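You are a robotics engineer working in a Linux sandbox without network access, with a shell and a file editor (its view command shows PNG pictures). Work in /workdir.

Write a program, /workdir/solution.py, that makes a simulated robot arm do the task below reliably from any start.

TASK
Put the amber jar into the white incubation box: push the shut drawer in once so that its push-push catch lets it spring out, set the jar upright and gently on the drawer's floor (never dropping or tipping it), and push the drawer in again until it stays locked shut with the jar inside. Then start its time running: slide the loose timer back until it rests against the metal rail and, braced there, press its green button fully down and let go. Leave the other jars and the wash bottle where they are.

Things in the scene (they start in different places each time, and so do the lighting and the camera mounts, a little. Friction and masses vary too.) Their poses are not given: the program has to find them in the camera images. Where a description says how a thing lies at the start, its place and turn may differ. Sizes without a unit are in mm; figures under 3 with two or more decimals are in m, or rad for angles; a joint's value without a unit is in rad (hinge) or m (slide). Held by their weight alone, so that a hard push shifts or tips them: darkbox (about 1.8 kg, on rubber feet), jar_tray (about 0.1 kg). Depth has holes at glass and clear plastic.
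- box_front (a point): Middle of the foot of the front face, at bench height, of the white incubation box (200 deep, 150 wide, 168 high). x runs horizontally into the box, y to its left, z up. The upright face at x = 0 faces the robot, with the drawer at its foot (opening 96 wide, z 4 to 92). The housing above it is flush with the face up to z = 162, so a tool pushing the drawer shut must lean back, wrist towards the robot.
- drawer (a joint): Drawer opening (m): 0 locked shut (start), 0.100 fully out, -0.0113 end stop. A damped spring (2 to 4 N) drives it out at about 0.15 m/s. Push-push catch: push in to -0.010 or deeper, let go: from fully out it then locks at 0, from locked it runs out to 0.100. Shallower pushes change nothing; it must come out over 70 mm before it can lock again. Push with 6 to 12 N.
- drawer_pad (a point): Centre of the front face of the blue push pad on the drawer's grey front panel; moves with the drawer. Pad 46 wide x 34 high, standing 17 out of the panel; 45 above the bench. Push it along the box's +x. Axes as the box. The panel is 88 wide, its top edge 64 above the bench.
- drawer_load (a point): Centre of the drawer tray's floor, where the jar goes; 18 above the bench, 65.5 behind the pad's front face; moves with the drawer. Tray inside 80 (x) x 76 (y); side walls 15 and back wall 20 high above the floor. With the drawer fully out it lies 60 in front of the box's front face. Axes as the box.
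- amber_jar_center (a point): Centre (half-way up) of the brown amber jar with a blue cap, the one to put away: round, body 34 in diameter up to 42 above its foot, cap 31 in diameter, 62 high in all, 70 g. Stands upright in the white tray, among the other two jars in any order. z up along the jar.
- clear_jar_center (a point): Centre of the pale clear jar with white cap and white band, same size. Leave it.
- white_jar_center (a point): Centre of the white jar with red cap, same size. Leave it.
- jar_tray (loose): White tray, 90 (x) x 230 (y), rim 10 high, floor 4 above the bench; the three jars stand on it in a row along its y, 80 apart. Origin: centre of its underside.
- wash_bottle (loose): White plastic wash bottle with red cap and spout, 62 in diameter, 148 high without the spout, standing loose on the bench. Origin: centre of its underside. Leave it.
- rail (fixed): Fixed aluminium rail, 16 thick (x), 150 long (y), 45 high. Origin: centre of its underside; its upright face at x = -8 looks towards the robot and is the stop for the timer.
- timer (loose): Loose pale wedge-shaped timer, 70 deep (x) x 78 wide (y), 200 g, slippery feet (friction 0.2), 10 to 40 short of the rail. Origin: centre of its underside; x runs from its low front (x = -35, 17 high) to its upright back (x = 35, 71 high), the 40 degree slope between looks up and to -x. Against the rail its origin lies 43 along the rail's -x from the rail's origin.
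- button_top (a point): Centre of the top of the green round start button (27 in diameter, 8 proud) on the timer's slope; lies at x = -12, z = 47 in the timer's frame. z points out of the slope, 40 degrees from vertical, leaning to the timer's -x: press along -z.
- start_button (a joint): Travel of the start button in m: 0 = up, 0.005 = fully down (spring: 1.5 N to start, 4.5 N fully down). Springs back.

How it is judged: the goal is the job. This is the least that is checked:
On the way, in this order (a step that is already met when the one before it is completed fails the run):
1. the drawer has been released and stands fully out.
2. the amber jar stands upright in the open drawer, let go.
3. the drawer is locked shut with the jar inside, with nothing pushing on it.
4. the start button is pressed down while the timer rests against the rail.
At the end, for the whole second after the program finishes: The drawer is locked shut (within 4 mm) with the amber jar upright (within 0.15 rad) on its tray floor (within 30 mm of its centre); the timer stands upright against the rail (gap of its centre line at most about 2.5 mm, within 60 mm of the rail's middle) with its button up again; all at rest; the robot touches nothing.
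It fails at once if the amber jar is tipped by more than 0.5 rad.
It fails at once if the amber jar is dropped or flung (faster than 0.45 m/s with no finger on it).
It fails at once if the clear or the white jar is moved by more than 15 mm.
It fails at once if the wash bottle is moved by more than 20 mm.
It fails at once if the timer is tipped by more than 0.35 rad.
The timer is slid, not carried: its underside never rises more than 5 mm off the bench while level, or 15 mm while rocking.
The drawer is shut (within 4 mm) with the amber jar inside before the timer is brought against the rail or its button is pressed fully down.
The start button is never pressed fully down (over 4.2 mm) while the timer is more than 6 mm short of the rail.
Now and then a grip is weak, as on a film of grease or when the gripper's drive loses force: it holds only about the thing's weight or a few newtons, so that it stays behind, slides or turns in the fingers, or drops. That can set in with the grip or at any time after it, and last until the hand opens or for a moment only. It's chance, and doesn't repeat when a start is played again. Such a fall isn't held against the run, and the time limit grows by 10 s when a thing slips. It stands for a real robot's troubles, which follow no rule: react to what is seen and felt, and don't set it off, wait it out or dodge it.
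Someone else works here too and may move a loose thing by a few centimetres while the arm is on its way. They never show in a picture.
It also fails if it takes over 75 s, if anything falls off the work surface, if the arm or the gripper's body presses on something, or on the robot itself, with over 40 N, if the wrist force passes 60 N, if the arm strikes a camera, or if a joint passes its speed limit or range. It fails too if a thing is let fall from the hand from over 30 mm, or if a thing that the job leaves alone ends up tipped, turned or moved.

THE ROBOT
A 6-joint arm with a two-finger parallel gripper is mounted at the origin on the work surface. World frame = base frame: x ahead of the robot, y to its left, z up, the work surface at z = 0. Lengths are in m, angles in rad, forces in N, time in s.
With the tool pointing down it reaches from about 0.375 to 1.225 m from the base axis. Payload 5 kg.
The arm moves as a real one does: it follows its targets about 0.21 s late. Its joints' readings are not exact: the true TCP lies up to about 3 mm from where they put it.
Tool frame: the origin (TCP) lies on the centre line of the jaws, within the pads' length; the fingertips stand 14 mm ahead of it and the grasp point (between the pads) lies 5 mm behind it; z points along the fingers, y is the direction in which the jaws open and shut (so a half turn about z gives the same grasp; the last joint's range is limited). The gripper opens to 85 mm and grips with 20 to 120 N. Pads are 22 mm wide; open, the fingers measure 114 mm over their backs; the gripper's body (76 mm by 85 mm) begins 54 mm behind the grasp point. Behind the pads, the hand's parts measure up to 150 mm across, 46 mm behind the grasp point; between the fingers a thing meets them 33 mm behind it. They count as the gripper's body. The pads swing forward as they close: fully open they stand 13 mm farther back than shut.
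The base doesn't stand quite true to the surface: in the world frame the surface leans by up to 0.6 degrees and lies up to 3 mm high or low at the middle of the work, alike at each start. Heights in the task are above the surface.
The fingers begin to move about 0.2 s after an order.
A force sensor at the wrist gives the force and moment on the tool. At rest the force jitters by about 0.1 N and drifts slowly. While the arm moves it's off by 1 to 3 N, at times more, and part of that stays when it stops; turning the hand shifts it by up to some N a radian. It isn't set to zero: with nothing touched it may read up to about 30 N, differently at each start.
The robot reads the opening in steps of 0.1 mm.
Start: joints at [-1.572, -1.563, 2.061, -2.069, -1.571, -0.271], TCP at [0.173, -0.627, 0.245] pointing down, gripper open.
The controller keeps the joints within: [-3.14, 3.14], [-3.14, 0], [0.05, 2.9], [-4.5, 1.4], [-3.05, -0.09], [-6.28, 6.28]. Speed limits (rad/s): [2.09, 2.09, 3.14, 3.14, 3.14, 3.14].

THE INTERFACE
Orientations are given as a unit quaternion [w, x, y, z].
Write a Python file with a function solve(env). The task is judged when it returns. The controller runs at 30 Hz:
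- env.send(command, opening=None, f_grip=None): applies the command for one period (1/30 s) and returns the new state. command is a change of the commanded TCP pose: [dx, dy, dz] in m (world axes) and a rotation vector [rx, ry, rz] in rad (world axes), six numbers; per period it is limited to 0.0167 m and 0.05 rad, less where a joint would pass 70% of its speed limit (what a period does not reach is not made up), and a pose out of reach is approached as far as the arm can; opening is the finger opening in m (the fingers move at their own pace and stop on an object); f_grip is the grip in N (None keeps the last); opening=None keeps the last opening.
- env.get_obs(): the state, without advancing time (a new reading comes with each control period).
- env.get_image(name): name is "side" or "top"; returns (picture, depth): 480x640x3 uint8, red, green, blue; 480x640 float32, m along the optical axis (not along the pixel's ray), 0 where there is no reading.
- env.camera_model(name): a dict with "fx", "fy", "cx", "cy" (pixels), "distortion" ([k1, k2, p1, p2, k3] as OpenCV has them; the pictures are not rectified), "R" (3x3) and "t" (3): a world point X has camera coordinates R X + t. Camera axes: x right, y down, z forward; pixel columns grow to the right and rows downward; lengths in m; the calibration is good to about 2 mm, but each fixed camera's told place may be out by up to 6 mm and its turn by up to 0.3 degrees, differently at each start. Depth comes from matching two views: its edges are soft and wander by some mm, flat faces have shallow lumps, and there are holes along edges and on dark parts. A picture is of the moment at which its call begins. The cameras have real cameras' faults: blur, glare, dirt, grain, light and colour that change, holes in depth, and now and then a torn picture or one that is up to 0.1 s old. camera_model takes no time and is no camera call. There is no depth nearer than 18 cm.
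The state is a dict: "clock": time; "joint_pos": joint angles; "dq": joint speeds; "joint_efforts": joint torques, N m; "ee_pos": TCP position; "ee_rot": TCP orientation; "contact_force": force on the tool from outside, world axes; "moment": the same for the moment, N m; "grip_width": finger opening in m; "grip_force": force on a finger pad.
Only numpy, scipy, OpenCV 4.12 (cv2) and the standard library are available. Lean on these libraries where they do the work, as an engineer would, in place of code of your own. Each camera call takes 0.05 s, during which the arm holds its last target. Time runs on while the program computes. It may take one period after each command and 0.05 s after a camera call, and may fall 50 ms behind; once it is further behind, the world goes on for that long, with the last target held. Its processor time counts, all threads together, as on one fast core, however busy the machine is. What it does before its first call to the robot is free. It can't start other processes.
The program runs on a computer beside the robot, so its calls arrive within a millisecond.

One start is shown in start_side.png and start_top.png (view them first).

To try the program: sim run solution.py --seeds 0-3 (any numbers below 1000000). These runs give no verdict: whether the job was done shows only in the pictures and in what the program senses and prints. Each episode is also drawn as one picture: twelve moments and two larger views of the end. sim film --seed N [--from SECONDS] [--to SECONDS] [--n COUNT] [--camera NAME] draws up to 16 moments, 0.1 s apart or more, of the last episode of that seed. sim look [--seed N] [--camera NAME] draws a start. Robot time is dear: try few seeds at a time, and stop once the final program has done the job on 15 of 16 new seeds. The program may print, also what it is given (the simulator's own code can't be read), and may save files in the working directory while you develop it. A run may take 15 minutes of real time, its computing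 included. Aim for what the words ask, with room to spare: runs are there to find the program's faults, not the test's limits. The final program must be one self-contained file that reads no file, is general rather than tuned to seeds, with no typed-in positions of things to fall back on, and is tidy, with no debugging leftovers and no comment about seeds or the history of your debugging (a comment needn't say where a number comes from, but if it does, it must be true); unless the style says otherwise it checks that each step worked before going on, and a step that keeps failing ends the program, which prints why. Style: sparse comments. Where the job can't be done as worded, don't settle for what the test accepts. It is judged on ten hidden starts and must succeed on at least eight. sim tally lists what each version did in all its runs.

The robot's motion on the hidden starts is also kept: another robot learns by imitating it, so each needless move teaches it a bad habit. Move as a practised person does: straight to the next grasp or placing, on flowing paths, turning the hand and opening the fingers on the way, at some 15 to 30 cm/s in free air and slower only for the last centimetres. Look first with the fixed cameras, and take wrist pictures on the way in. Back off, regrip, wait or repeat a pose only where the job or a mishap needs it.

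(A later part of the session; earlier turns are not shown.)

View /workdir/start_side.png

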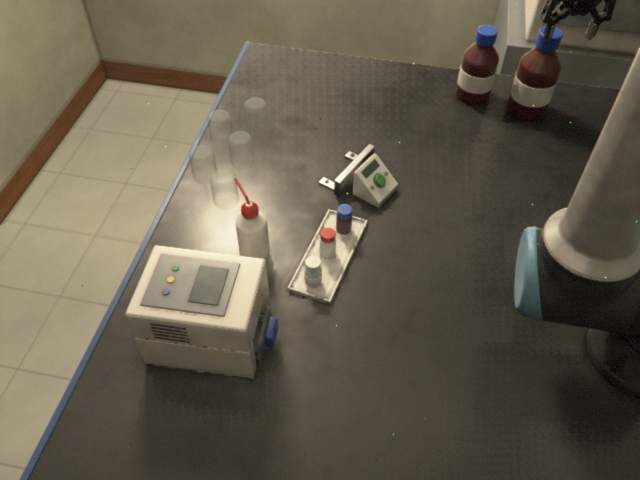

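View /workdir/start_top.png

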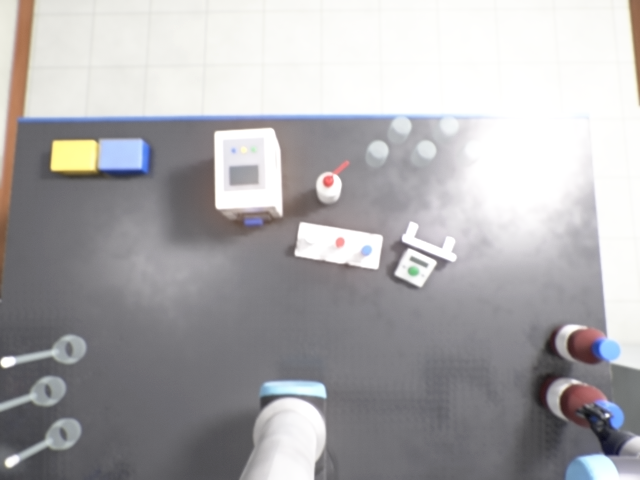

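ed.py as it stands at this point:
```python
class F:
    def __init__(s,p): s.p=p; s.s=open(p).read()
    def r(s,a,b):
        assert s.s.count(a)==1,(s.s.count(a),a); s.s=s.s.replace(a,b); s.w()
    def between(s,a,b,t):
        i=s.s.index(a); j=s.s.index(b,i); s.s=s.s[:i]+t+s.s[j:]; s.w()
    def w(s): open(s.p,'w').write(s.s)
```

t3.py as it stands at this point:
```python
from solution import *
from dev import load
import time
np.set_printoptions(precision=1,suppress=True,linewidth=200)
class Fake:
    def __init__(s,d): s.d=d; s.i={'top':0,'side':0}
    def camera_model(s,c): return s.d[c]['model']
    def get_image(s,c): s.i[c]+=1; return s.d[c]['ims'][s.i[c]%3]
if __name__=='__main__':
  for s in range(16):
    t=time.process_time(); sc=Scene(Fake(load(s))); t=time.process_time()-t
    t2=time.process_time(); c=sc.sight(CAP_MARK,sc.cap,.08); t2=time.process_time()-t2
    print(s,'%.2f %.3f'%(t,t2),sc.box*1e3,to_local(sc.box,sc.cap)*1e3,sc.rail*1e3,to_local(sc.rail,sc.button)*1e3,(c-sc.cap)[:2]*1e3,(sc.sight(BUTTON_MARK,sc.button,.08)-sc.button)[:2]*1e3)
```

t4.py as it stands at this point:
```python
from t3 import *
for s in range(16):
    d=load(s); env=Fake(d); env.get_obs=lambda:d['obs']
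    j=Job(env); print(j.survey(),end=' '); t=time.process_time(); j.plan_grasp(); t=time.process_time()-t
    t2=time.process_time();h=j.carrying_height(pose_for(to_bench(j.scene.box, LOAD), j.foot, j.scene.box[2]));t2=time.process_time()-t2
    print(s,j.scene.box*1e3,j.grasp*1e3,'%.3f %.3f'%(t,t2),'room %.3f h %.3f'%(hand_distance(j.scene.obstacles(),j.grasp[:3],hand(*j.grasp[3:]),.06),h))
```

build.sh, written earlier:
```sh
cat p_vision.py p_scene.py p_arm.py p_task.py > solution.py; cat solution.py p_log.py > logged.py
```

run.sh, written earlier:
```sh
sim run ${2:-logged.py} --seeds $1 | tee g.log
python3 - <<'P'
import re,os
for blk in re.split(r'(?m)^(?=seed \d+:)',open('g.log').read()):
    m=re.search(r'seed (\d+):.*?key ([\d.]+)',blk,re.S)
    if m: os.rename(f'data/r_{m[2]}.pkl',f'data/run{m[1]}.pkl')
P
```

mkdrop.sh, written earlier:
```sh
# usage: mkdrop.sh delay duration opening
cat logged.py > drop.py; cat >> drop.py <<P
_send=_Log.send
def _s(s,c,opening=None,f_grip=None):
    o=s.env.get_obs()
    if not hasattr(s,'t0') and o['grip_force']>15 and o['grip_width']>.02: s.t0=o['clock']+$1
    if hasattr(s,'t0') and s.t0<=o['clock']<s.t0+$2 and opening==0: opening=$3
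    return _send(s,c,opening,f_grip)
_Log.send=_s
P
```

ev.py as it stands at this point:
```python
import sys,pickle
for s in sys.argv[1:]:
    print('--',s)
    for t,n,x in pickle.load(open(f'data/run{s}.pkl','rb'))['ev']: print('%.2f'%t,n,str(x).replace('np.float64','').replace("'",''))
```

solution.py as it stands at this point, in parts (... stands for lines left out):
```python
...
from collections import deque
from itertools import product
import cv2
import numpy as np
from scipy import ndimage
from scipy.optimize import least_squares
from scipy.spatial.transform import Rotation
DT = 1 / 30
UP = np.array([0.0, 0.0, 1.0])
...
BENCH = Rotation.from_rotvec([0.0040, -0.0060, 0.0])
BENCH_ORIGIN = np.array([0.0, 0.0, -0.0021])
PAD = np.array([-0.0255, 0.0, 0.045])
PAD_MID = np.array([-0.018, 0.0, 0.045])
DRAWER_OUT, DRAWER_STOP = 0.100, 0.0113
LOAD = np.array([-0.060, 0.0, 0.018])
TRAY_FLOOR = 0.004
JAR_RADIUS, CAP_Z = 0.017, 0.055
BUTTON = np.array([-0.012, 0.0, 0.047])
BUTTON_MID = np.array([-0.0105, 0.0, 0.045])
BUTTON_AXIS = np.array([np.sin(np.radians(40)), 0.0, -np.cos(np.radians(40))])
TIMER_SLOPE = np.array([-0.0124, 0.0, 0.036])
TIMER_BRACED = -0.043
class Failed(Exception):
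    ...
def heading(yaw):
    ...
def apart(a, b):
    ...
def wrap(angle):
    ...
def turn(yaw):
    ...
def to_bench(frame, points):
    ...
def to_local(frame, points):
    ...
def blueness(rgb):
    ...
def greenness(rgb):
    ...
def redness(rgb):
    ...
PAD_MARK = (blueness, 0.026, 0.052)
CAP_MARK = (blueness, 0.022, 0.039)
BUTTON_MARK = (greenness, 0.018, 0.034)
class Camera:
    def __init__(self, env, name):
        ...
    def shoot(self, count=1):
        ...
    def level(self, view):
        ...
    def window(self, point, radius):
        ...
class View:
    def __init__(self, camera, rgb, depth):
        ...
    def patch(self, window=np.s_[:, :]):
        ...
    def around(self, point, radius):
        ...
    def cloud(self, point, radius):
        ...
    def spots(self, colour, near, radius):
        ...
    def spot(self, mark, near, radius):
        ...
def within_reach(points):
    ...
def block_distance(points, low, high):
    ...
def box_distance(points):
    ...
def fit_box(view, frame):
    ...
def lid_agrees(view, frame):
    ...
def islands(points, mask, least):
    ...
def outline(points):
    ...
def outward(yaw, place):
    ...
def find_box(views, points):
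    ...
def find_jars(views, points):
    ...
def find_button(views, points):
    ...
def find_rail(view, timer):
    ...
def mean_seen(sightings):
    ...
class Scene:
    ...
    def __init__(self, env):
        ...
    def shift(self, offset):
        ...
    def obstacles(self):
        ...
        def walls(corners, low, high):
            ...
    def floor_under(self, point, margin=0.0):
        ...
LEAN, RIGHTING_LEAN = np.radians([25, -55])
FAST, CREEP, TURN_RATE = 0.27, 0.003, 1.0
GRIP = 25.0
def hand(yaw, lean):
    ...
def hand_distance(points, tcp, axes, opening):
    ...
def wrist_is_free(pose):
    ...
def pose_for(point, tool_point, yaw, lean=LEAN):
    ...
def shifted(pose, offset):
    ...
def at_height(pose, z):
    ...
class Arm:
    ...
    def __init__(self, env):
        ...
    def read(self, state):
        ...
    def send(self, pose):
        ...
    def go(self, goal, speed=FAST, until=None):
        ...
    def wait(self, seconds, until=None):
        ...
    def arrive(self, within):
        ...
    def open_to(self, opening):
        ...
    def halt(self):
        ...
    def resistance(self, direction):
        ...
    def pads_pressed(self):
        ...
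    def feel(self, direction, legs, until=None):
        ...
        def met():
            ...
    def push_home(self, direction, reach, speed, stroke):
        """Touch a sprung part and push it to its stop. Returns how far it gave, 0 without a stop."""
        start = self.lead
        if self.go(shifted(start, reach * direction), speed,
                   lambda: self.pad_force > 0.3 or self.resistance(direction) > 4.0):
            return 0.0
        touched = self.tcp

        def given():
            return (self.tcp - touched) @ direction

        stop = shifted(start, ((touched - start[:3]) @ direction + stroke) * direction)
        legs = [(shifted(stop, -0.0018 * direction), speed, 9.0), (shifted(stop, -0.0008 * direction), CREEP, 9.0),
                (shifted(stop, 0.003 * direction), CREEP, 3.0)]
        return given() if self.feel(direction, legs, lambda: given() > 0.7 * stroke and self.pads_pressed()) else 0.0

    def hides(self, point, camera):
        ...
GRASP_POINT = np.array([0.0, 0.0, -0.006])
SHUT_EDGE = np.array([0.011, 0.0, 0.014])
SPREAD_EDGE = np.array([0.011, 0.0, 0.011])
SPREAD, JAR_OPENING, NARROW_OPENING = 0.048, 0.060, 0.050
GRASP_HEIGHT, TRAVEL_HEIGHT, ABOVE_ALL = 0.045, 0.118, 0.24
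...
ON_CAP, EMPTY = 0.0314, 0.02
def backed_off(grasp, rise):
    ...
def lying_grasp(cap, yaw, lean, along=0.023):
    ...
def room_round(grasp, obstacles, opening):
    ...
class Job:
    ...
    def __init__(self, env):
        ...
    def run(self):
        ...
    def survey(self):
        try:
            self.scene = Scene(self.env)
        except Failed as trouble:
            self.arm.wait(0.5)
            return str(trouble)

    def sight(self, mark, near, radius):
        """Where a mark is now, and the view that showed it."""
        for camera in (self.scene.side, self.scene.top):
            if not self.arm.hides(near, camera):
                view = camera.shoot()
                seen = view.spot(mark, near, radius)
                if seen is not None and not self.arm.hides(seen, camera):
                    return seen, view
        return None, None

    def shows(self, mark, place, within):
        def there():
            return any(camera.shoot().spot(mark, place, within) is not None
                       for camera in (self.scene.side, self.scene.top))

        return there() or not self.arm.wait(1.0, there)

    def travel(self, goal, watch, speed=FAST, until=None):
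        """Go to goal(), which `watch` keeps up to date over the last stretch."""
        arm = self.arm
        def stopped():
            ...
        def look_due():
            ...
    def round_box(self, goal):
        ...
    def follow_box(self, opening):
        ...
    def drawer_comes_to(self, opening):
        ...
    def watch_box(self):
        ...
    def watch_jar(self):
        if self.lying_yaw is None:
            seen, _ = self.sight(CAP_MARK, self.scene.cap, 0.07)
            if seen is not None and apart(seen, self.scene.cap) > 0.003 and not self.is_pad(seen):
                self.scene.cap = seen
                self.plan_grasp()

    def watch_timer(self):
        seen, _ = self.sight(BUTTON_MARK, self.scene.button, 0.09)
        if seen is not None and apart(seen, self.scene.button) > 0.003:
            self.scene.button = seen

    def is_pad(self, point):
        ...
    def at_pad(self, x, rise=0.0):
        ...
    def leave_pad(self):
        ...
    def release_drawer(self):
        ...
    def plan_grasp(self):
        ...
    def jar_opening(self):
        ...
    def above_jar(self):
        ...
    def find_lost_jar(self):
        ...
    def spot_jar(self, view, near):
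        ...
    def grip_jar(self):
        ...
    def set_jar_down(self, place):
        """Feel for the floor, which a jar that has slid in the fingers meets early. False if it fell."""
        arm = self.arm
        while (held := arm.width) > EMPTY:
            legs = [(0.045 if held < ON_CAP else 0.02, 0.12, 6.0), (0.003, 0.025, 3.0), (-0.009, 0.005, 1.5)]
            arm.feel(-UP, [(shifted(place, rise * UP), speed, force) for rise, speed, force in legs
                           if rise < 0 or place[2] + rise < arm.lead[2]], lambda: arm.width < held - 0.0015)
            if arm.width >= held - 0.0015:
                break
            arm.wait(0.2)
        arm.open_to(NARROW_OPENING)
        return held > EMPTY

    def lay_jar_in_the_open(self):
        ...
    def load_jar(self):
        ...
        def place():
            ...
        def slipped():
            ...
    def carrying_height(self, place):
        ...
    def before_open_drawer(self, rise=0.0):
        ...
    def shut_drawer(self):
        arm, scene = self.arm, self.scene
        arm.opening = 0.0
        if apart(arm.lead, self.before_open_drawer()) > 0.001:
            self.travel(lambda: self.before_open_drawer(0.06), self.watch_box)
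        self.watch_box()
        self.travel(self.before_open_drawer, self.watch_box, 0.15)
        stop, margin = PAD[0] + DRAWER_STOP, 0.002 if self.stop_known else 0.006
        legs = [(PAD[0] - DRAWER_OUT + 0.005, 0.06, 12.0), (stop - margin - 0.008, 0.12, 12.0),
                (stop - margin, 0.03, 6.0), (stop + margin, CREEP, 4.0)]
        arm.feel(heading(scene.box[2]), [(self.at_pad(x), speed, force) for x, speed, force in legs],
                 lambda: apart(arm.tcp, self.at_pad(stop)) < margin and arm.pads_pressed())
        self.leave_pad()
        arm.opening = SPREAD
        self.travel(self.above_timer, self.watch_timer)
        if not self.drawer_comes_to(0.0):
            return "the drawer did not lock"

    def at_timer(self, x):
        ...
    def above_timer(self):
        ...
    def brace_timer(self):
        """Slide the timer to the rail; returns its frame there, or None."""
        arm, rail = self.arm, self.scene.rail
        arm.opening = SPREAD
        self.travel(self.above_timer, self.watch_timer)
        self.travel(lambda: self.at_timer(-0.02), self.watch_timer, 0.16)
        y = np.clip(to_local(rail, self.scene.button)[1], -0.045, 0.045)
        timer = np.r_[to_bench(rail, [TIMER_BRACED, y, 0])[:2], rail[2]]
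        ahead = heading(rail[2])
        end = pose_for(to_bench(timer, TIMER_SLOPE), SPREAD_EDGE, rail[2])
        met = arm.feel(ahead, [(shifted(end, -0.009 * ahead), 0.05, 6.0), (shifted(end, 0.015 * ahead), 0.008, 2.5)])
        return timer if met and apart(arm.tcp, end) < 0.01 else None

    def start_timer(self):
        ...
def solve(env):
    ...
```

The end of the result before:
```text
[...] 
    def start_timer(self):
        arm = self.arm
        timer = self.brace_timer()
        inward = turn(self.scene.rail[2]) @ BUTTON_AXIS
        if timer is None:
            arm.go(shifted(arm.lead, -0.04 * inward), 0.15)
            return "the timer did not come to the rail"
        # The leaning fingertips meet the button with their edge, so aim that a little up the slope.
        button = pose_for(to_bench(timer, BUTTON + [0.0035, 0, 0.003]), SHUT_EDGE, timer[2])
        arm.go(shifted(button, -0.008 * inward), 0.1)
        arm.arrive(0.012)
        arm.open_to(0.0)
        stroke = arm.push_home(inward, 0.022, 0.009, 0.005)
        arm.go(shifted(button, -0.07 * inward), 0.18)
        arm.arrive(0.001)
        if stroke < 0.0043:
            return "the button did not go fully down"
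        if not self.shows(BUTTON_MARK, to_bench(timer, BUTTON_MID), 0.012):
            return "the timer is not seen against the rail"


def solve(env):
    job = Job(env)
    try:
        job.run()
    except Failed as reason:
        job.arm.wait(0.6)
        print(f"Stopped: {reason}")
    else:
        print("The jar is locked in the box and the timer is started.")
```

```bash
cd /workdir; python3 - <<'E'
import pickle,numpy as np
for s in (2,4,5,6,7,8,9,10,11,13):
    d=pickle.load(open(f'data/run{s}.pkl','rb'));L=d['L']
    t=np.array([o['clock'] for o,_,_ in L]);f=np.array([o['contact_force'] for o,_,_ in L]);g=np.array([o['grip_force'] for o,_,_ in L])
    r=np.array([f[i]-f[max(i-8,0):max(i-4,1)].mean(0) for i in range(len(f))])
    T=[e[0] for e in d['ev'] if e[1]=='feel']
    pl=(t>T[-4]-1.7)&(t<T[-4]-.2); sl=(t>T[-2]-2)&(t<T[-2]-.15)
    print(s,'set-down noise %.1f'%r[pl,2].max(),'slide noise %.1f pad %.1f'%(np.linalg.norm(r[sl,:2],axis=1).max(),g[sl].max()),g[(t>T[-2]-.15)&(t<T[-2]+.05)].round(1))
from ed import F
f=F('p_task.py')
f.r('''            if arm.width >= held - 0.0015:
                break
            arm.wait(0.2)
''','''            if arm.width < held - 0.0015:
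                arm.wait(0.2)
            elif arm.tcp[2] < place[2] + 0.002 or arm.feel(-UP, [(shifted(arm.lead, -0.002 * UP), CREEP, 2.5)]):
                break
''')
f.r("(0.003, 0.025, 3.0), (-0.009, 0.005, 1.5)]","(0.003, 0.025, 3.5), (-0.009, 0.005, 2.0)]")
f.r('''        met = arm.feel(ahead, [(shifted(end, -0.009 * ahead), 0.05, 6.0), (shifted(end, 0.015 * ahead), 0.008, 2.5)])
        return timer if met and apart(arm.tcp, end) < 0.01 else None
''','''
        def at_rail():
            return -0.007 < (arm.tcp - end[:3]) @ ahead < 0.011

        legs = [(shifted(end, -0.008 * ahead), 0.05, 7.0), (shifted(end, 0.013 * ahead), 0.008, 5.0)]
        met = arm.feel(ahead, legs, lambda: at_rail() and arm.pad_force > 2.2 and arm.pads_pressed())
        return timer if met and at_rail() else None
''')
f.between("    def sight(","    def shows(",'''    def sight(self, mark, near, radius):
        """Where a mark is now, and the view that showed it. A move must show in two pictures."""
        for camera in (self.scene.side, self.scene.top):
            before = near
            for _ in range(2):
                if before is None or self.arm.hides(before, camera):
                    break
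                view = camera.shoot()
                seen = view.spot(mark, near, radius)
                if seen is not None and apart(seen, before) < 0.005:
                    return seen, view
                before = seen
        return None, None

''')
f.r("apart(seen, self.scene.cap) > 0.003","apart(seen, self.scene.cap) > 0.005")
f.r("apart(seen, self.scene.button) > 0.003","apart(seen, self.scene.button) > 0.005")
f.r("(stop + margin, CREEP, 4.0)","(stop + margin, CREEP, 5.0)")
f=F('p_arm.py'); f.r("self.resistance(direction) > 4.0","self.resistance(direction) > 6.0")
E
sh build.sh; sed -n '1,/^# -* the job/p' solution.py; python3 -m pyflakes solution.py 2>&1 | head; awk 'length>120' solution.py
```

```text
2 set-down noise 1.0 slide noise 1.3 pad 1.5 [1.5 1.5 2.  3.8 6.2 7.3]
4 set-down noise 1.7 slide noise 2.1 pad 1.2 [1.2 1.2 1.3 2.6 4.3 5.1]
5 set-down noise 0.5 slide noise 0.9 pad 1.3 [1.3 1.3 1.3 2.7 4.5 4.9]
6 set-down noise 0.9 slide noise 1.9 pad 1.5 [1.5 1.5 1.7 3.2 5.6 6.7]
7 set-down noise 0.9 slide noise 2.9 pad 1.2 [1.2 1.2 1.4 2.6 4.2 5. ]
8 set-down noise 0.7 slide noise 1.4 pad 1.4 [1.4 1.4 1.8 3.4 5.2 6.1]
9 set-down noise 1.7 slide noise 1.0 pad 0.8 [0.7 0.7 1.1 2.2 4.1 4.2]
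10 set-down noise 0.5 slide noise 1.9 pad 1.1 [1.1 1.1 1.5 3.  5.3 6.4]
11 set-down noise 0.7 slide noise 1.5 pad 1.3 [1.3 1.3 1.9 3.5 5.4 5.2]
13 set-down noise 1.4 slide noise 1.6 pad 1.0 [0.8 0.8 1.1 2.3 3.9 4.5]
"""Lock the amber jar in the incubation box, then brace the timer and start it."""
from collections import deque
from itertools import product

import cv2
import numpy as np
from scipy import ndimage
from scipy.optimize import least_squares
from scipy.spatial.transform import Rotation

DT = 1 / 30
UP = np.array([0.0, 0.0, 1.0])

# All work is done in the bench's frame; its lean and height were measured by touch.
BENCH = Rotation.from_rotvec([0.0040, -0.0060, 0.0])
BENCH_ORIGIN = np.array([0.0, 0.0, -0.0021])

PAD = np.array([-0.0255, 0.0, 0.045])
PAD_MID = np.array([-0.018, 0.0, 0.045])
DRAWER_OUT, DRAWER_STOP = 0.100, 0.0113
LOAD = np.array([-0.060, 0.0, 0.018])
TRAY_FLOOR = 0.004
JAR_RADIUS, CAP_Z = 0.017, 0.055
BUTTON = np.array([-0.012, 0.0, 0.047])
BUTTON_MID = np.array([-0.0105, 0.0, 0.045])
BUTTON_AXIS = np.array([np.sin(np.radians(40)), 0.0, -np.cos(np.radians(40))])
TIMER_SLOPE = np.array([-0.0124, 0.0, 0.036])
TIMER_BRACED = -0.043


class Failed(Exception):
    pass


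def heading(yaw):
    return np.array([np.cos(yaw), np.sin(yaw), 0.0])


def apart(a, b):
    """Distance as seen from above."""
    return np.linalg.norm(a[..., :2] - b[..., :2], axis=-1)


def wrap(angle):
    return (angle + np.pi) % (2 * np.pi) - np.pi


def turn(yaw):
    c, s = np.cos(yaw), np.sin(yaw)
    return np.array([[c, -s, 0.0], [s, c, 0.0], [0.0, 0.0, 1.0]])


def to_bench(frame, points):
    """A frame is (x, y, yaw) on the bench."""
    return np.asarray(points) @ turn(frame[2]).T + [frame[0], frame[1], 0.0]


def to_local(frame, points):
    return (np.asarray(points) - [frame[0], frame[1], 0.0]) @ turn(frame[2])


# ---------------------------------------------------------------- seeing

def blueness(rgb):
    return (rgb[..., 2] - 0.7 * rgb[..., 0] - 0.3 * rgb[..., 1]) / (rgb[..., 2] + 80)


def greenness(rgb):
    return (rgb[..., 1] - np.maximum(rgb[..., 0], rgb[..., 2])) / (rgb[..., 1] + 80)


def redness(rgb):
    return (rgb[..., 0] - rgb[..., 1]) / (rgb[..., 0] + 40)


# A mark is a colour and the least and greatest apparent diameter of its unhidden blob.
PAD_MARK = (blueness, 0.026, 0.052)
CAP_MARK = (blueness, 0.022, 0.039)
BUTTON_MARK = (greenness, 0.018, 0.034)


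class Camera:
    def __init__(self, env, name):
        self.env, self.name = env, name
        model = env.camera_model(name)
        self.K = np.array([[model["fx"], 0, model["cx"]], [0, model["fy"], model["cy"]], [0, 0, 1]])
        self.distortion = np.asarray(model["distortion"], float)
        R, t = np.asarray(model["R"]), np.asarray(model["t"])
        self.R = R @ BENCH.as_matrix()
        self.origin = BENCH.inv().apply(-R.T @ t - BENCH_ORIGIN)
        self.scale = 1.0
        grid = np.dstack(np.meshgrid(np.arange(640), np.arange(480))).astype(np.float32)
        flat = cv2.undistortPoints(grid.reshape(-1, 1, 2), self.K, self.distortion)
        self.rays = np.dstack([flat.reshape(480, 640, 2), np.ones((480, 640), np.float32)])

    def shoot(self, count=1):
        shots = [self.env.get_image(self.name) for _ in range(count)]
        valid = sum((depth > 0).astype(np.float32) for _, depth in shots)
        depth = sum(depth for _, depth in shots) / np.where(2 * valid > count, valid, np.nan)
        return View(self, sum(rgb.astype(np.float32) for rgb, _ in shots) / count, depth)

    def level(self, view):
        """Share the bench's apparent lean and height among the camera's errors."""
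        for tilting in (True, False):
            p = view.patch(np.s_[::6, ::6])[1].reshape(-1, 3)
            p = p[(np.abs(p[:, 2]) < 0.03) & within_reach(p)]
            A = np.c_[p[:, :2] - p[:, :2].mean(0), np.ones(len(p))]
            plane = np.array([0.0, 0.0, np.median(p[:, 2])])
            for _ in range(3):
                flat = np.abs(p[:, 2] - A @ plane) < 0.006
                plane = np.linalg.lstsq(A[flat], p[flat, 2], rcond=None)[0]
            if tilting:
                self.R = self.R @ Rotation.from_rotvec([0.75 * plane[1], -0.75 * plane[0], 0]).as_matrix()
        seen_height = self.origin[2] - plane[2]
        self.origin[2] -= 0.35 * plane[2]
        self.scale *= self.origin[2] / seen_height

    def window(self, point, radius):
        local = self.R @ (point - self.origin)
        u, v = cv2.projectPoints(local[None], np.zeros(3), np.zeros(3), self.K, self.distortion)[0].ravel()
        u, v = int(np.clip(u, 0, 639)), int(np.clip(v, 0, 479))
        r = int(radius * self.K[0, 0] / local[2]) + 1
        return np.s_[max(v - r, 0):v + r + 1, max(u - r, 0):u + r + 1]


class View:
    def __init__(self, camera, rgb, depth):
        self.camera, self.rgb, self.depth = camera, rgb, depth

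    def patch(self, window=np.s_[:, :]):
        """Colours, points (NaN at holes) and rays of a part of the picture."""
        cam = self.camera
        rays = cv2.transform(cam.rays[window], cam.R.T)
        points = rays * (self.depth[window] * np.float32(cam.scale))[..., None] + cam.origin.astype(np.float32)
        return self.rgb[window], points, rays

    def around(self, point, radius):
        return self.patch(self.camera.window(point, radius))

    def cloud(self, point, radius):
        points = self.around(point, radius)[1].reshape(-1, 3)
        return points[np.isfinite(points[:, 2])].astype(float)

    def spots(self, colour, near, radius):
        """Coloured blobs at the height of `near`, strongest first: (centre, apparent diameter)."""
        rgb, points, rays = self.around(near, radius + 0.03)
        cam = self.camera
        score = colour(cv2.GaussianBlur(rgb, (0, 0), 0.8))
        score -= np.median(score)
        peaks = cv2.GaussianBlur(score, (0, 0), 1.5)
        found = []
        for _ in range(10):
            at = np.unravel_index(peaks.argmax(), peaks.shape)
            peak = peaks[at]
            if peak < 0.07:
                break
            labels = ndimage.label(score >= min(0.5 * peak, score[at]))[0]
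            blob = labels == labels[at]
            peaks[ndimage.binary_dilation(blob, iterations=4)] = 0
            ray = rays[blob].mean(0).astype(float)
            distance = (near[2] - cam.origin[2]) / ray[2]
            centre = cam.origin + distance * ray
            heights = points[blob & np.isfinite(points[..., 2])][:, 2]
            if len(heights) > 5 and abs(np.percentile(heights, 70) - near[2]) > 0.02:
                continue
            if np.linalg.norm(centre - near) < radius:
                found.append((centre, 2 * np.sqrt(blob.sum() / np.pi) * distance / cam.K[0, 0]))
        return found

    def spot(self, mark, near, radius):
        colour, least, most = mark
        found = [centre for centre, size in self.spots(colour, near, radius) if least < size < most]
        return min(found, key=lambda centre: np.linalg.norm(centre - near), default=None)


def within_reach(points):
    reach = np.hypot(points[..., 0], points[..., 1])
    return (reach > 0.33) & (reach < 1.1) & (points[..., 0] > 0.2)


def block_distance(points, low, high):
    q = np.maximum(np.subtract(low, points), np.subtract(points, high))
    return np.linalg.norm(np.maximum(q, 0), axis=-1) + np.minimum(q.max(-1), 0)


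def box_distance(points):
    return block_distance(points, [0, -0.075, -1], [0.2, 0.075, 0.168])


def fit_box(view, frame):
    cloud = view.cloud(to_bench(frame, [0.1, 0, 0.08]), 0.17)[::5]
    for _ in range(2):
        local = to_local(frame, cloud)
        x, _, z = local.T
        walls = cloud[(box_distance(local) < 0.015) & (z > 0.02) & (z < 0.15) & ((x > 0.02) | (z > 0.1))]
        if len(walls) > 30:
            frame = least_squares(lambda f: box_distance(to_local(f, walls)), frame, loss="cauchy",
                                  f_scale=0.003, x_scale=[0.01, 0.01, 0.2], ftol=1e-4, max_nfev=12).x
    return frame


def lid_agrees(view, frame):
    local = to_local(frame, view.cloud(to_bench(frame, [0.1, 0, 0.165]), 0.16)[::7])
    lid = local[block_distance(local, [-0.05, -0.12, 0.153], [0.25, 0.12, 0.18]) < 0]
    if len(lid) < 100:
        return False
    x, y, _ = np.percentile(lid, [3, 97], axis=0).mean(0)
    return abs(x - 0.097) < 0.012 and abs(y) < 0.02


def islands(points, mask, least):
    labels, _ = ndimage.label(mask)
    pieces = (points[s][labels[s] == i + 1] for i, s in enumerate(ndimage.find_objects(labels)))
    return [p.astype(float) for p in pieces if len(p) >= least]


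def outline(points):
    """Centre, length, width and long direction of the smallest rectangle round the points."""
    centre, (a, b), angle = cv2.minAreaRect(points[:, :2].astype(np.float32))
    return np.array(centre), max(a, b), min(a, b), np.radians(angle + (90 if b > a else 0))


def outward(yaw, place):
    """Of yaw and its opposite, the one that points away from the robot."""
    return wrap(yaw if heading(yaw)[:2] @ place[:2] > 0 else yaw + np.pi)


def find_box(views, points):
    height = points[..., 2]
    for lid in islands(points, (height > 0.15) & (height < 0.185) & within_reach(points), 500):
        centre, length, width, yaw = outline(lid)
        if abs(length - 0.2) > 0.03 or abs(width - 0.15) > 0.03:
            continue
        yaw = outward(yaw, centre)
        rough = np.r_[centre - 0.1 * heading(yaw)[:2], yaw]
        return np.array([fit_box(view, rough) for view in views])
    raise Failed("the box was not found")


def find_jars(views, points):
    """Each camera's sighting of the blue cap, and the frame of the row of jars."""
    jars = []
    for thing in islands(points, (points[..., 2] > 0.04) & within_reach(points), 25):
        centre, length = outline(thing)[:2]
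        if length < 0.055 and 0.052 < thing[:, 2].max() < 0.08:
            jars.append(np.r_[centre, TRAY_FLOOR + CAP_Z])
    for jar in jars:
        seen = [view.spot(CAP_MARK, jar, 0.022) for view in views]
        if mean_seen(seen) is not None:
            centre, _, _, along = outline(np.array([other for other in jars if apart(other, jar) < 0.19]))
            return seen, np.r_[centre, along - np.pi / 2]
    raise Failed("the amber jar was not found")


def find_button(views, points):
    for thing in islands(points, (points[..., 2] > 0.053) & within_reach(points), 60):
        if 0.055 < outline(thing)[1] < 0.17 and thing[:, 2].max() < 0.085:
            near = np.r_[np.median(thing[:, :2], axis=0), BUTTON_MID[2]]
            seen = [view.spot(BUTTON_MARK, near, 0.06) for view in views]
            if mean_seen(seen) is not None:
                back = near - mean_seen(seen)
                return seen, np.arctan2(back[1], back[0])
    raise Failed("the timer was not found")


def find_rail(view, timer):
    points = view.around(to_bench(timer, [0.06, 0, 0.045]), 0.16)[1]
    local = to_local(timer, points)
    beside = block_distance(local, [-1, -0.039, -1], [0.035, 0.039, 1]) > 0.006
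    crest = beside & (np.abs(local[..., 2] - 0.044) < 0.01) & (local[..., 0] > 0) & (local[..., 0] < 0.13)
    pieces = islands(points, crest & (np.abs(local[..., 1]) < 0.14), 15)
    if pieces:
        line = cv2.fitLine(max(pieces, key=len)[:, :2].astype(np.float32), cv2.DIST_L1, 0, 1e-4, 1e-4).ravel()
        crest = np.vstack(pieces)
        for band in (0.02, 0.012, 0.012):
            rail = np.r_[line[2:], outward(np.arctan2(-line[0], line[1]), line[2:] - timer[:2])]
            x, y, _ = to_local(rail, crest).T
            inside = np.abs(x) < band
            line = cv2.fitLine(crest[inside, :2].astype(np.float32), cv2.DIST_L2, 0, 1e-4, 1e-4).ravel()
        ends = np.percentile(y[inside], [1, 99])
        if abs(np.ptp(ends) - 0.145) < 0.025 and abs(wrap(rail[2] - timer[2])) < 0.7:
            return np.r_[to_bench(rail, [0, ends.mean(), 0])[:2], rail[2]]
    raise Failed("the rail was not found")


def mean_seen(sightings):
    seen = [s for s in sightings if s is not None]
    return np.mean(seen, axis=0) if seen else None


class Scene:
    """Where things are, first found with both cameras, which are brought to agree."""

    def __init__(self, env):
        self.top, self.side = cameras = Camera(env, "top"), Camera(env, "side")
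        views = [camera.shoot(3) for camera in cameras]
        for camera, view in zip(cameras, views):
            camera.level(view)
        points = views[0].patch()[1]
        boxes = find_box(views, points)
        pads = [view.spot(PAD_MARK, to_bench(box, PAD_MID), 0.02) for view, box in zip(views, boxes)]
        if mean_seen(pads) is None:
            raise Failed("the drawer's pad was not found")
        caps, self.tray = find_jars(views, points)
        buttons, timer_yaw = find_button(views, points)

        pairs = [pair for pair in (boxes, pads, caps, buttons) if all(p is not None for p in pair)]
        half = np.r_[np.mean([side[:2] - top[:2] for top, side in pairs], axis=0) / 2, 0.0]
        self.top.origin += half
        self.side.origin -= half
        pad, self.cap, self.button = (mean_seen([p + shift for p, shift in zip(pair, (half, -half)) if p is not None])
                                      for pair in (pads, caps, buttons))
        self.box = boxes.mean(0)
        self.box[:2] += (pad - to_bench(self.box, PAD_MID))[:2]
        self.rail = find_rail(views[0], np.r_[(self.button - turn(timer_yaw) @ BUTTON_MID)[:2], timer_yaw])

        points = views[0].patch(np.s_[::2, ::2])[1]
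        points = points[(points[..., 2] > 0.025) & within_reach(points)]
        self.clutter = points[(apart(points, self.cap) > 0.03) & (box_distance(to_local(self.box, points)) > 0.04)]

    def shift(self, offset):
        for place in (self.top.origin, self.side.origin, self.box, self.rail, self.tray,
                      self.cap, self.button, self.clutter):
            place[..., :2] += offset[:2]

    def obstacles(self):
        """Points on everything but the amber jar, with the drawer out."""
        def walls(corners, low, high):
            ring = np.vstack([np.linspace(a, b, 16) for a, b in zip(corners, corners[1:])])
            return np.vstack([np.c_[ring, np.full(len(ring), z)] for z in np.arange(high, low, -0.012)])

        housing = walls([(0.2, -0.075), (0, -0.075), (0, 0.075), (0.2, 0.075)], 0.0, 0.165)
        drawer = walls([(0, -0.04), (-0.1, -0.04), (-0.1, 0.04), (0, 0.04)], 0.01, 0.033)
        panel = walls([(-0.1, -0.044), (-0.125, -0.023), (-0.125, 0.023), (-0.1, 0.044), (-0.1, -0.044)], 0.02, 0.064)
        return np.vstack([self.clutter, to_bench(self.box, np.vstack([housing, drawer, panel]))])

    def floor_under(self, point, margin=0.0):
        if np.all(np.abs(to_local(self.box, point) - LOAD)[:2] - margin < 0.04):
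            return LOAD[2]
        return TRAY_FLOOR if np.all(np.abs(to_local(self.tray, point)[:2]) - margin < [0.045, 0.115]) else 0.0


# ---------------------------------------------------------------- moving

LEAN, RIGHTING_LEAN = np.radians([25, -55])
FAST, CREEP, TURN_RATE = 0.27, 0.003, 1.0
GRIP = 25.0


def hand(yaw, lean):
    """Tool axes with the jaws level and the wrist leaning back from the heading `yaw`."""
    c, s = np.cos(lean), np.sin(lean)
    return turn(yaw) @ np.array([[c, 0, s], [0, -1, 0], [s, 0, -c]])


def hand_distance(points, tcp, axes, opening):
    """Least distance from the points to a block model of fingers, linkage, body and wrist."""
    local = (points - tcp) @ axes
    finger, root, link = opening / 2 + np.array([0.0145, 0.022, 0.032])
    blocks = [([-0.011, -finger, -0.025], [0.011, finger, 0.012]),
              ([-0.015, -root, -0.036], [0.015, root, -0.025]),
              ([-0.018, -link, -0.05], [0.018, link, -0.036]),
              ([-0.02, -0.073, -0.11], [0.02, 0.073, -0.05]),
              ([-0.043, -0.043, -0.16], [0.043, 0.043, -0.059]),
              ([-0.05, -0.05, -0.22], [0.05, 0.05, -0.16]),
              ([-0.18, -0.06, -0.34], [0.055, 0.06, -0.22])]
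    return min(block_distance(local, low, high).min(initial=1.0) for low, high in blocks)


def wrist_is_free(pose):
    """Whether the wrist keeps well away from the robot's own shoulder."""
    return np.linalg.norm((pose[:3] - 0.275 * hand(*pose[3:])[:, 2])[:2]) > 0.32


def pose_for(point, tool_point, yaw, lean=LEAN):
    """The pose (x, y, z, yaw, lean) that puts a point of the tool at a point of the bench."""
    return np.r_[point - hand(yaw, lean) @ tool_point, yaw, lean]


def shifted(pose, offset):
    return pose + np.r_[offset, 0.0, 0.0]


def at_height(pose, z):
    return shifted(pose, (z - pose[2]) * UP)


class Arm:
    """A lead pose runs along straight legs; its running mean is commanded, which rounds the corners."""

    def __init__(self, env):
        self.env = env
        self.opening = None
        self.forces, self.pad_forces = deque(maxlen=9), deque(maxlen=6)
        self.read(env.get_obs())
        self.position, self.rotation = self.tcp, Rotation.from_matrix(self.axes)
        x_axis = self.axes[:, 0]
        self.lead = np.r_[self.tcp, np.arctan2(x_axis[1], x_axis[0]), np.arcsin(x_axis[2])]
        self.trail = deque([self.lead] * 16, maxlen=16)

    def read(self, state):
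        self.clock, self.width, self.pad_force = state["clock"], state["grip_width"], state["grip_force"]
        self.tcp = BENCH.apply(state["ee_pos"] - BENCH_ORIGIN, inverse=True)
        self.axes = (BENCH.inv() * Rotation.from_quat(state["ee_rot"], scalar_first=True)).as_matrix()
        self.forces.append(BENCH.apply(state["contact_force"], inverse=True))
        self.pad_forces.append(self.pad_force)

    def send(self, pose):
        move = pose[:3] - self.position
        move *= 0.013 / max(np.linalg.norm(move), 0.013)
        spin = (Rotation.from_matrix(hand(*pose[3:])) * self.rotation.inv()).as_rotvec()
        spin *= 0.045 / max(np.linalg.norm(spin), 0.045)
        self.position = self.position + move
        self.rotation = Rotation.from_rotvec(spin) * self.rotation
        self.read(self.env.send(BENCH.apply([move, spin]).ravel(), opening=self.opening, f_grip=GRIP))

    def go(self, goal, speed=FAST, until=None):
        """Lead to the goal, leaving the arm under way. False if `until` cut the leg short."""
        while True:
            idle = self.env.get_obs()["clock"] - self.clock
            for _ in range(2 + (round(2 * idle / DT) if idle < 0.12 else 0)):
                rest = goal - self.lead
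                left = max(np.linalg.norm(rest[:3]) / speed, np.linalg.norm(rest[3:]) / TURN_RATE)
                self.lead = self.lead + rest * DT / max(2 * left, DT)
                self.trail.append(self.lead)
            self.send(np.mean(self.trail, axis=0))
            if until and until():
                return False
            if 2 * left <= DT:
                return True

    def wait(self, seconds, until=None):
        end = self.clock + seconds
        while self.clock < end:
            if not self.go(self.lead, until=until):
                return False
        return True

    def arrive(self, within):
        self.wait(1.0, lambda: np.linalg.norm(self.tcp - self.lead[:3]) < within)

    def open_to(self, opening):
        self.opening = opening
        self.wait(1.0, lambda: abs(self.width - opening) < 0.012)

    def halt(self):
        """Stop where the arm is: a brief counter-command cancels its lag."""
        self.lead = np.r_[self.tcp, np.mean(self.trail, axis=0)[3:]]
        self.trail.extend([self.lead] * self.trail.maxlen)
        self.send(shifted(self.lead, 1.2 * (self.tcp - self.position)))

    def resistance(self, direction):
        """The rise of the opposing force over the last moments, which leaves out the sensor's drift."""
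        return (np.mean(list(self.forces)[:4], axis=0) - self.forces[-1]) @ direction

    def pads_pressed(self):
        return self.pad_forces[-1] - self.pad_forces[0] > 0.7

    def feel(self, direction, legs, until=None):
        """Run (goal, speed, force) legs and stop on meeting that resistance. False if none came."""
        def met():
            return self.resistance(direction) > force or (until is not None and until())

        for goal, speed, force in legs:
            if not self.go(goal, speed, met):
                break
        else:
            if self.wait(0.3, met):
                return False
        self.halt()
        return True

    def push_home(self, direction, reach, speed, stroke):
        """Touch a sprung part and push it to its stop. Returns how far it gave, 0 without a stop."""
        start = self.lead
        if self.go(shifted(start, reach * direction), speed,
                   lambda: self.pad_force > 0.3 or self.resistance(direction) > 6.0):
            return 0.0
        touched = self.tcp

        def given():
            return (self.tcp - touched) @ direction

        stop = shifted(start, ((touched - start[:3]) @ direction + stroke) * direction)
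        legs = [(shifted(stop, -0.0018 * direction), speed, 9.0), (shifted(stop, -0.0008 * direction), CREEP, 9.0),
                (shifted(stop, 0.003 * direction), CREEP, 3.0)]
        return given() if self.feel(direction, legs, lambda: given() > 0.7 * stroke and self.pads_pressed()) else 0.0

    def hides(self, point, camera):
        sight_line = point + np.linspace(0, 0.4, 40)[:, None] * (camera.origin - point)
        return hand_distance(sight_line, self.tcp, self.axes, self.width) < 0.013


# ---------------------------------------------------------------- the job
```

```bash
cd /workdir; python3 - <<'E'
from ed import F
f=F('p_scene.py')
f.r('''    for jar in jars:
        seen''','''    jars.sort(key=lambda jar: -sum(blueness(view.around(jar, 0.009)[0]).mean() for view in views))
    for jar in jars[:1]:
        seen''')
f.between("    jars.sort(","    raise Failed(\"the amber jar was not",'''    if jars:
        amber = max(jars, key=lambda jar: sum(blueness(view.around(jar, 0.009)[0]).mean() for view in views))
        seen = [view.spot(CAP_MARK, amber, 0.022) for view in views]
        if mean_seen(seen) is not None:
            centre, _, _, along = outline(np.array([jar for jar in jars if apart(jar, amber) < 0.19]))
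            return seen, np.r_[centre, along - np.pi / 2]
''')
f.r('''    if jars:
        amber''','''    jars = [jar for jar in jars if any(0.04 < apart(jar, other) < 0.12 for other in jars)]
    if jars:
        amber''')
f=F('p_vision.py')
f.r("\nPAD = np.array","\n# Dimensions in the things' own frames; a _MID is the middle of the coloured part.\nPAD = np.array")
E
sh build.sh; python3 t3.py | cut -c1-110; sh mkdrop.sh 0.8 0.3 0.04 && sh run.sh 14-15 drop.py; python3 ev.py 14 15 | grep -v "sight"
```

```text
seed 14: ran (50.83 s, 0.6 s of it while the program computed)
  peaks (forces smoothed over 0.04 s; joint_speed as a share of its limit): {'wrist_N': 12.64, 'joint_speed': 0.47}
  printed:
    11.9 s: the jar slipped out of the fingers
    23.2 s: the fallen jar lay too close to other things
    The jar is locked in the box and the timer is started.
    key 0.095985
seed 15: ran (48.7 s, 0.6 s of it while the program computed)
  peaks (forces smoothed over 0.04 s; joint_speed as a share of its limit): {'wrist_N': 13.46, 'joint_speed': 0.41}
  printed:
    11.8 s: the jar slipped out of the fingers
    22.3 s: the fallen jar lay too close to other things
    The jar is locked in the box and the timer is started.
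    key 0.070279
seed 14 drawn, picture: /workdir/pics/film_40_14.png
seed 15 drawn, picture: /workdir/pics/film_40_15.png
2 run
-- 14
6.86 feel (True, rel last goal, -2.2, F, (3.6))
6.86 push_home 13.1
0.00 shift [0.2, 0.0, 0.0]
6.86 plan_grasp ([618.1, -65.8, 43.6, 119.9, 436.3], [663.4, 166.5, 119.9], stop, np.True_)
8.18 shows (True, 0.007, (side, [0.1, 0.5]))
9.39 feel (False, rel last goal, -3.9, F, (-0.7))
9.79 carrying_height 135.1
11.24 feel (True, rel last goal, -86.4, F, (-1.1))
12.68 spot_jar (array([0.59104105, 0.05238144, 0.021     ]), (0.8655516777583078))
12.94 spot_jar (array([0.59107483, 0.05227787, 0.021     ]), (0.8673978624176532))
12.94 plan_grasp ([561.0, 16.9, 26.7, 867.4, 400.0], [663.4, 166.5, 119.9], stop, np.True_)
16.31 feel (False, rel last goal, -1.4, F, (-0.4))
22.91 feel (True, rel last goal, -3.3, F, (12.2))
24.38 spot_jar (array([0.42025149, 0.05434531, 0.017     ]), (1.9268877464482415))
24.64 spot_jar (array([0.42028721, 0.05428347, 0.017     ]), (1.932636927405425))
24.64 plan_grasp ([427.6, 35.1, 22.5, 1932.6, -959.9], [663.4, 166.5, 119.9], stop, np.True_)
28.82 feel (False, rel last goal, -1.6, F, (-0.2))
35.49 feel (True, rel last goal, -10.3, F, (2.9))
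36.89 shows (True, 0.024, (side, [7.7, 3.1]))
39.69 feel (True, rel last goal, -1.8, F, (1.9))
42.14 shows (True, 0.007, (side, [0.1, 1.8]))
44.83 feel (True, rel last goal, -14.1, F, (7.5))
47.96 feel (True, rel last goal, -2.5, F, (4.2))
47.96 push_home 5.5
49.06 shows (True, 0.012, (side, [1.4, 0.7]))
-- 15
6.91 feel (True, rel last goal, -2.3, F, (3.0))
6.91 push_home 13.0
0.00 shift [-0.6, 0.1, -0.0]
6.91 plan_grasp ([556.4, -118.8, 43.6, -122.9, 436.3], [662.4, 172.2, -122.9], stop, np.True_)
8.53 shows (True, 0.007, (side, [1.5, -2.5]))
9.69 feel (False, rel last goal, -3.9, F, (-0.3))
10.09 carrying_height 136.4
12.56 spot_jar (array([0.57618557, 0.06975116, 0.017     ]), (-1.4460080041049888))
12.81 spot_jar (array([0.57617002, 0.06981088, 0.017     ]), (-1.4485513641105192))
12.81 plan_grasp ([571.2, 110.5, 19.5, -1448.6, 0.0], [662.4, 172.2, -122.9], stop, np.True_)
16.61 feel (False, rel last goal, -2.0, F, (-0.1))
22.04 feel (True, rel last goal, -9.2, F, (11.4))
23.51 spot_jar (array([0.40679163, 0.06925325, 0.017     ]), (-1.5035774788972924))
23.77 spot_jar (array([0.40679163, 0.06925325, 0.017     ]), (-1.4986000191759616))
23.77 plan_grasp ([405.3, 89.7, 22.5, -1498.6, -959.9], [662.4, 172.2, -122.9], stop, np.True_)
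27.41 feel (False, rel last goal, -1.6, F, (-0.4))
33.38 feel (True, rel last goal, -15.3, F, (15.9))
33.44 feel (True, rel last goal, -1.9, F, (9.1))
34.81 shows (True, 0.024, (side, [9.5, 0.7]))
37.74 feel (True, rel last goal, -1.4, F, (2.0))
40.29 shows (True, 0.007, (side, [1.0, -1.7]))
42.61 feel (True, rel last goal, -14.1, F, (6.6))
45.91 feel (True, rel last goal, -2.3, F, (5.0))
45.91 push_home 5.7
46.91 shows (True, 0.012, (side, [-0.6, 1.4]))
Traceback (most recent call last):
  File "/workdir/t3.py", line 12, in <module>
    t2=time.process_time(); c=sc.sight(CAP_MARK,sc.cap,.08); t2=time.process_time()-t2
                              ^^^^^^^^
AttributeError: 'Scene' object has no attribute 'sight'
```

```bash
cd /workdir; python3 t4.py | cut -c1-75; md5sum solution.py; sim run solution.py --seeds 100-107 | tee f1.log
```

```text
None 0 [ 629.3  163.5 -122.7] [ 659.6 -173.    43.6 -122.7  436.3] 0.010 0.
None 1 [645.3 178.2 129. ] [ 555.3 -159.1   43.6 -271.   436.3] 0.010 0.003
None 2 [ 636.2  138.9 -103.2] [633.1  -7.9  43.6 696.8 436.3] 0.015 0.003 r
None 3 [611.  210.   44.3] [ 578.3 -139.5   43.6 -155.7  436.3] 0.010 0.003
None 4 [ 680.2  199.6 -105. ] [ 587.3  -60.2   43.6 -105.   436.3] 0.008 0.
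None 5 [650.7 156.5 -43.4] [497.  -78.7  43.6 -43.4 436.3] 0.006 0.002 room
None 6 [639.7 214.4 -31.9] [648.8 -21.9  43.6 -31.9 436.3] 0.007 0.002 room
None 7 [658.8 239.4 -45.3] [ 603.9 -119.3   43.6  154.7  436.3] 0.007 0.002
None 8 [661.2 188.5  87. ] [534.6 -56.5  43.6  87.  436.3] 0.006 0.002 room
None 9 [653.8 177.7  80.6] [ 549.7 -182.6   43.6   80.6  436.3] 0.005 0.002
None 10 [670.7 130.6 -75.2] [590.6 -79.1  43.6 124.8 436.3] 0.006 0.002 roo
None 11 [ 602.6  159.1 -104.1] [ 581.1 -186.9   43.6 -104.1  436.3] 0.006 0
None 12 [615.6 281.7 -67.7] [ 526.5 -100.1   43.6  -67.7  436.3] 0.006 0.00
None 13 [643.1 237.2 -43.3] [496.3  61.   43.6 -43.3 436.3] 0.006 0.002 roo
None 14 [663.4 166.7 122.3] [618.2 -65.8  43.6 122.3 436.3] 0.013 0.003 roo
None 15 [ 662.8  172.1 -114.8] [ 556.7 -118.9   43.6 -114.8  436.3] 0.007 0
205ffbc226e091e7dbef6c531209a991  solution.py
seed 100: ran (29.37 s, 0.11 s of it while the program computed)
  peaks (forces smoothed over 0.04 s; joint_speed as a share of its limit): {'wrist_N': 11.58, 'joint_speed': 0.36}
  printed:
    The jar is locked in the box and the timer is started.
seed 101: ran (28.91 s, 0.11 s of it while the program computed)
  peaks (forces smoothed over 0.04 s; joint_speed as a share of its limit): {'wrist_N': 9.77, 'joint_speed': 0.36}
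  printed:
    The jar is locked in the box and the timer is started.
seed 102: ran (29.53 s)
  peaks (forces smoothed over 0.04 s; joint_speed as a share of its limit): {'wrist_N': 9.76, 'joint_speed': 0.37}; upsets: ['darkbox was moved 26 mm at 3.8 s']
  printed:
    The jar is locked in the box and the timer is started.
seed 103: ran (69.73 s, 0.07 s of it while the program computed)
  peaks (forces smoothed over 0.04 s; joint_speed as a share of its limit): {'wrist_N': 11.12, 'joint_speed': 0.38}; upsets: ['darkbox was moved 18 mm at 3.8 s']
  printed:
    29.8 s: the button did not go fully down
    39.2 s: the button did not go fully down
    48.6 s: the button did not go fully down
    58.1 s: the button did not go fully down
    67.8 s: the button did not go fully down
    Stopped: start_timer keeps failing: the button did not go fully down
seed 104: ran (28.58 s)
  peaks (forces smoothed over 0.04 s; joint_speed as a share of its limit): {'wrist_N': 10.33, 'joint_speed': 0.39}
  printed:
    The jar is locked in the box and the timer is started.
seed 105: ran (30.28 s)
  peaks (forces smoothed over 0.04 s; joint_speed as a share of its limit): {'wrist_N': 11.78, 'joint_speed': 0.37}; upsets: ['darkbox was moved 29 mm at 4.3 s']
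  printed:
    The jar is locked in the box and the timer is started.
seed 106: ran (28.31 s, 0.06 s of it while the program computed)
  peaks (forces smoothed over 0.04 s; joint_speed as a share of its limit): {'wrist_N': 11.52, 'joint_speed': 0.33}
  printed:
    The jar is locked in the box and the timer is started.
seed 107: ran (29.1 s, 0.1 s of it while the program computed)
  peaks (forces smoothed over 0.04 s; joint_speed as a share of its limit): {'wrist_N': 11.29, 'joint_speed': 0.36}
  printed:
    The jar is locked in the box and the timer is started.
seed 100 drawn, picture: /workdir/pics/film_48_100.png
seed 101 drawn, picture: /workdir/pics/film_48_101.png
seed 102 drawn, picture: /workdir/pics/film_48_102.png
seed 103 drawn, picture: /workdir/pics/film_48_103.png
seed 104 drawn, picture: /workdir/pics/film_48_104.png
seed 105 drawn, picture: /workdir/pics/film_48_105.png
seed 106 drawn, picture: /workdir/pics/film_48_106.png
seed 107 drawn, picture: /workdir/pics/film_48_107.png
8 run
```

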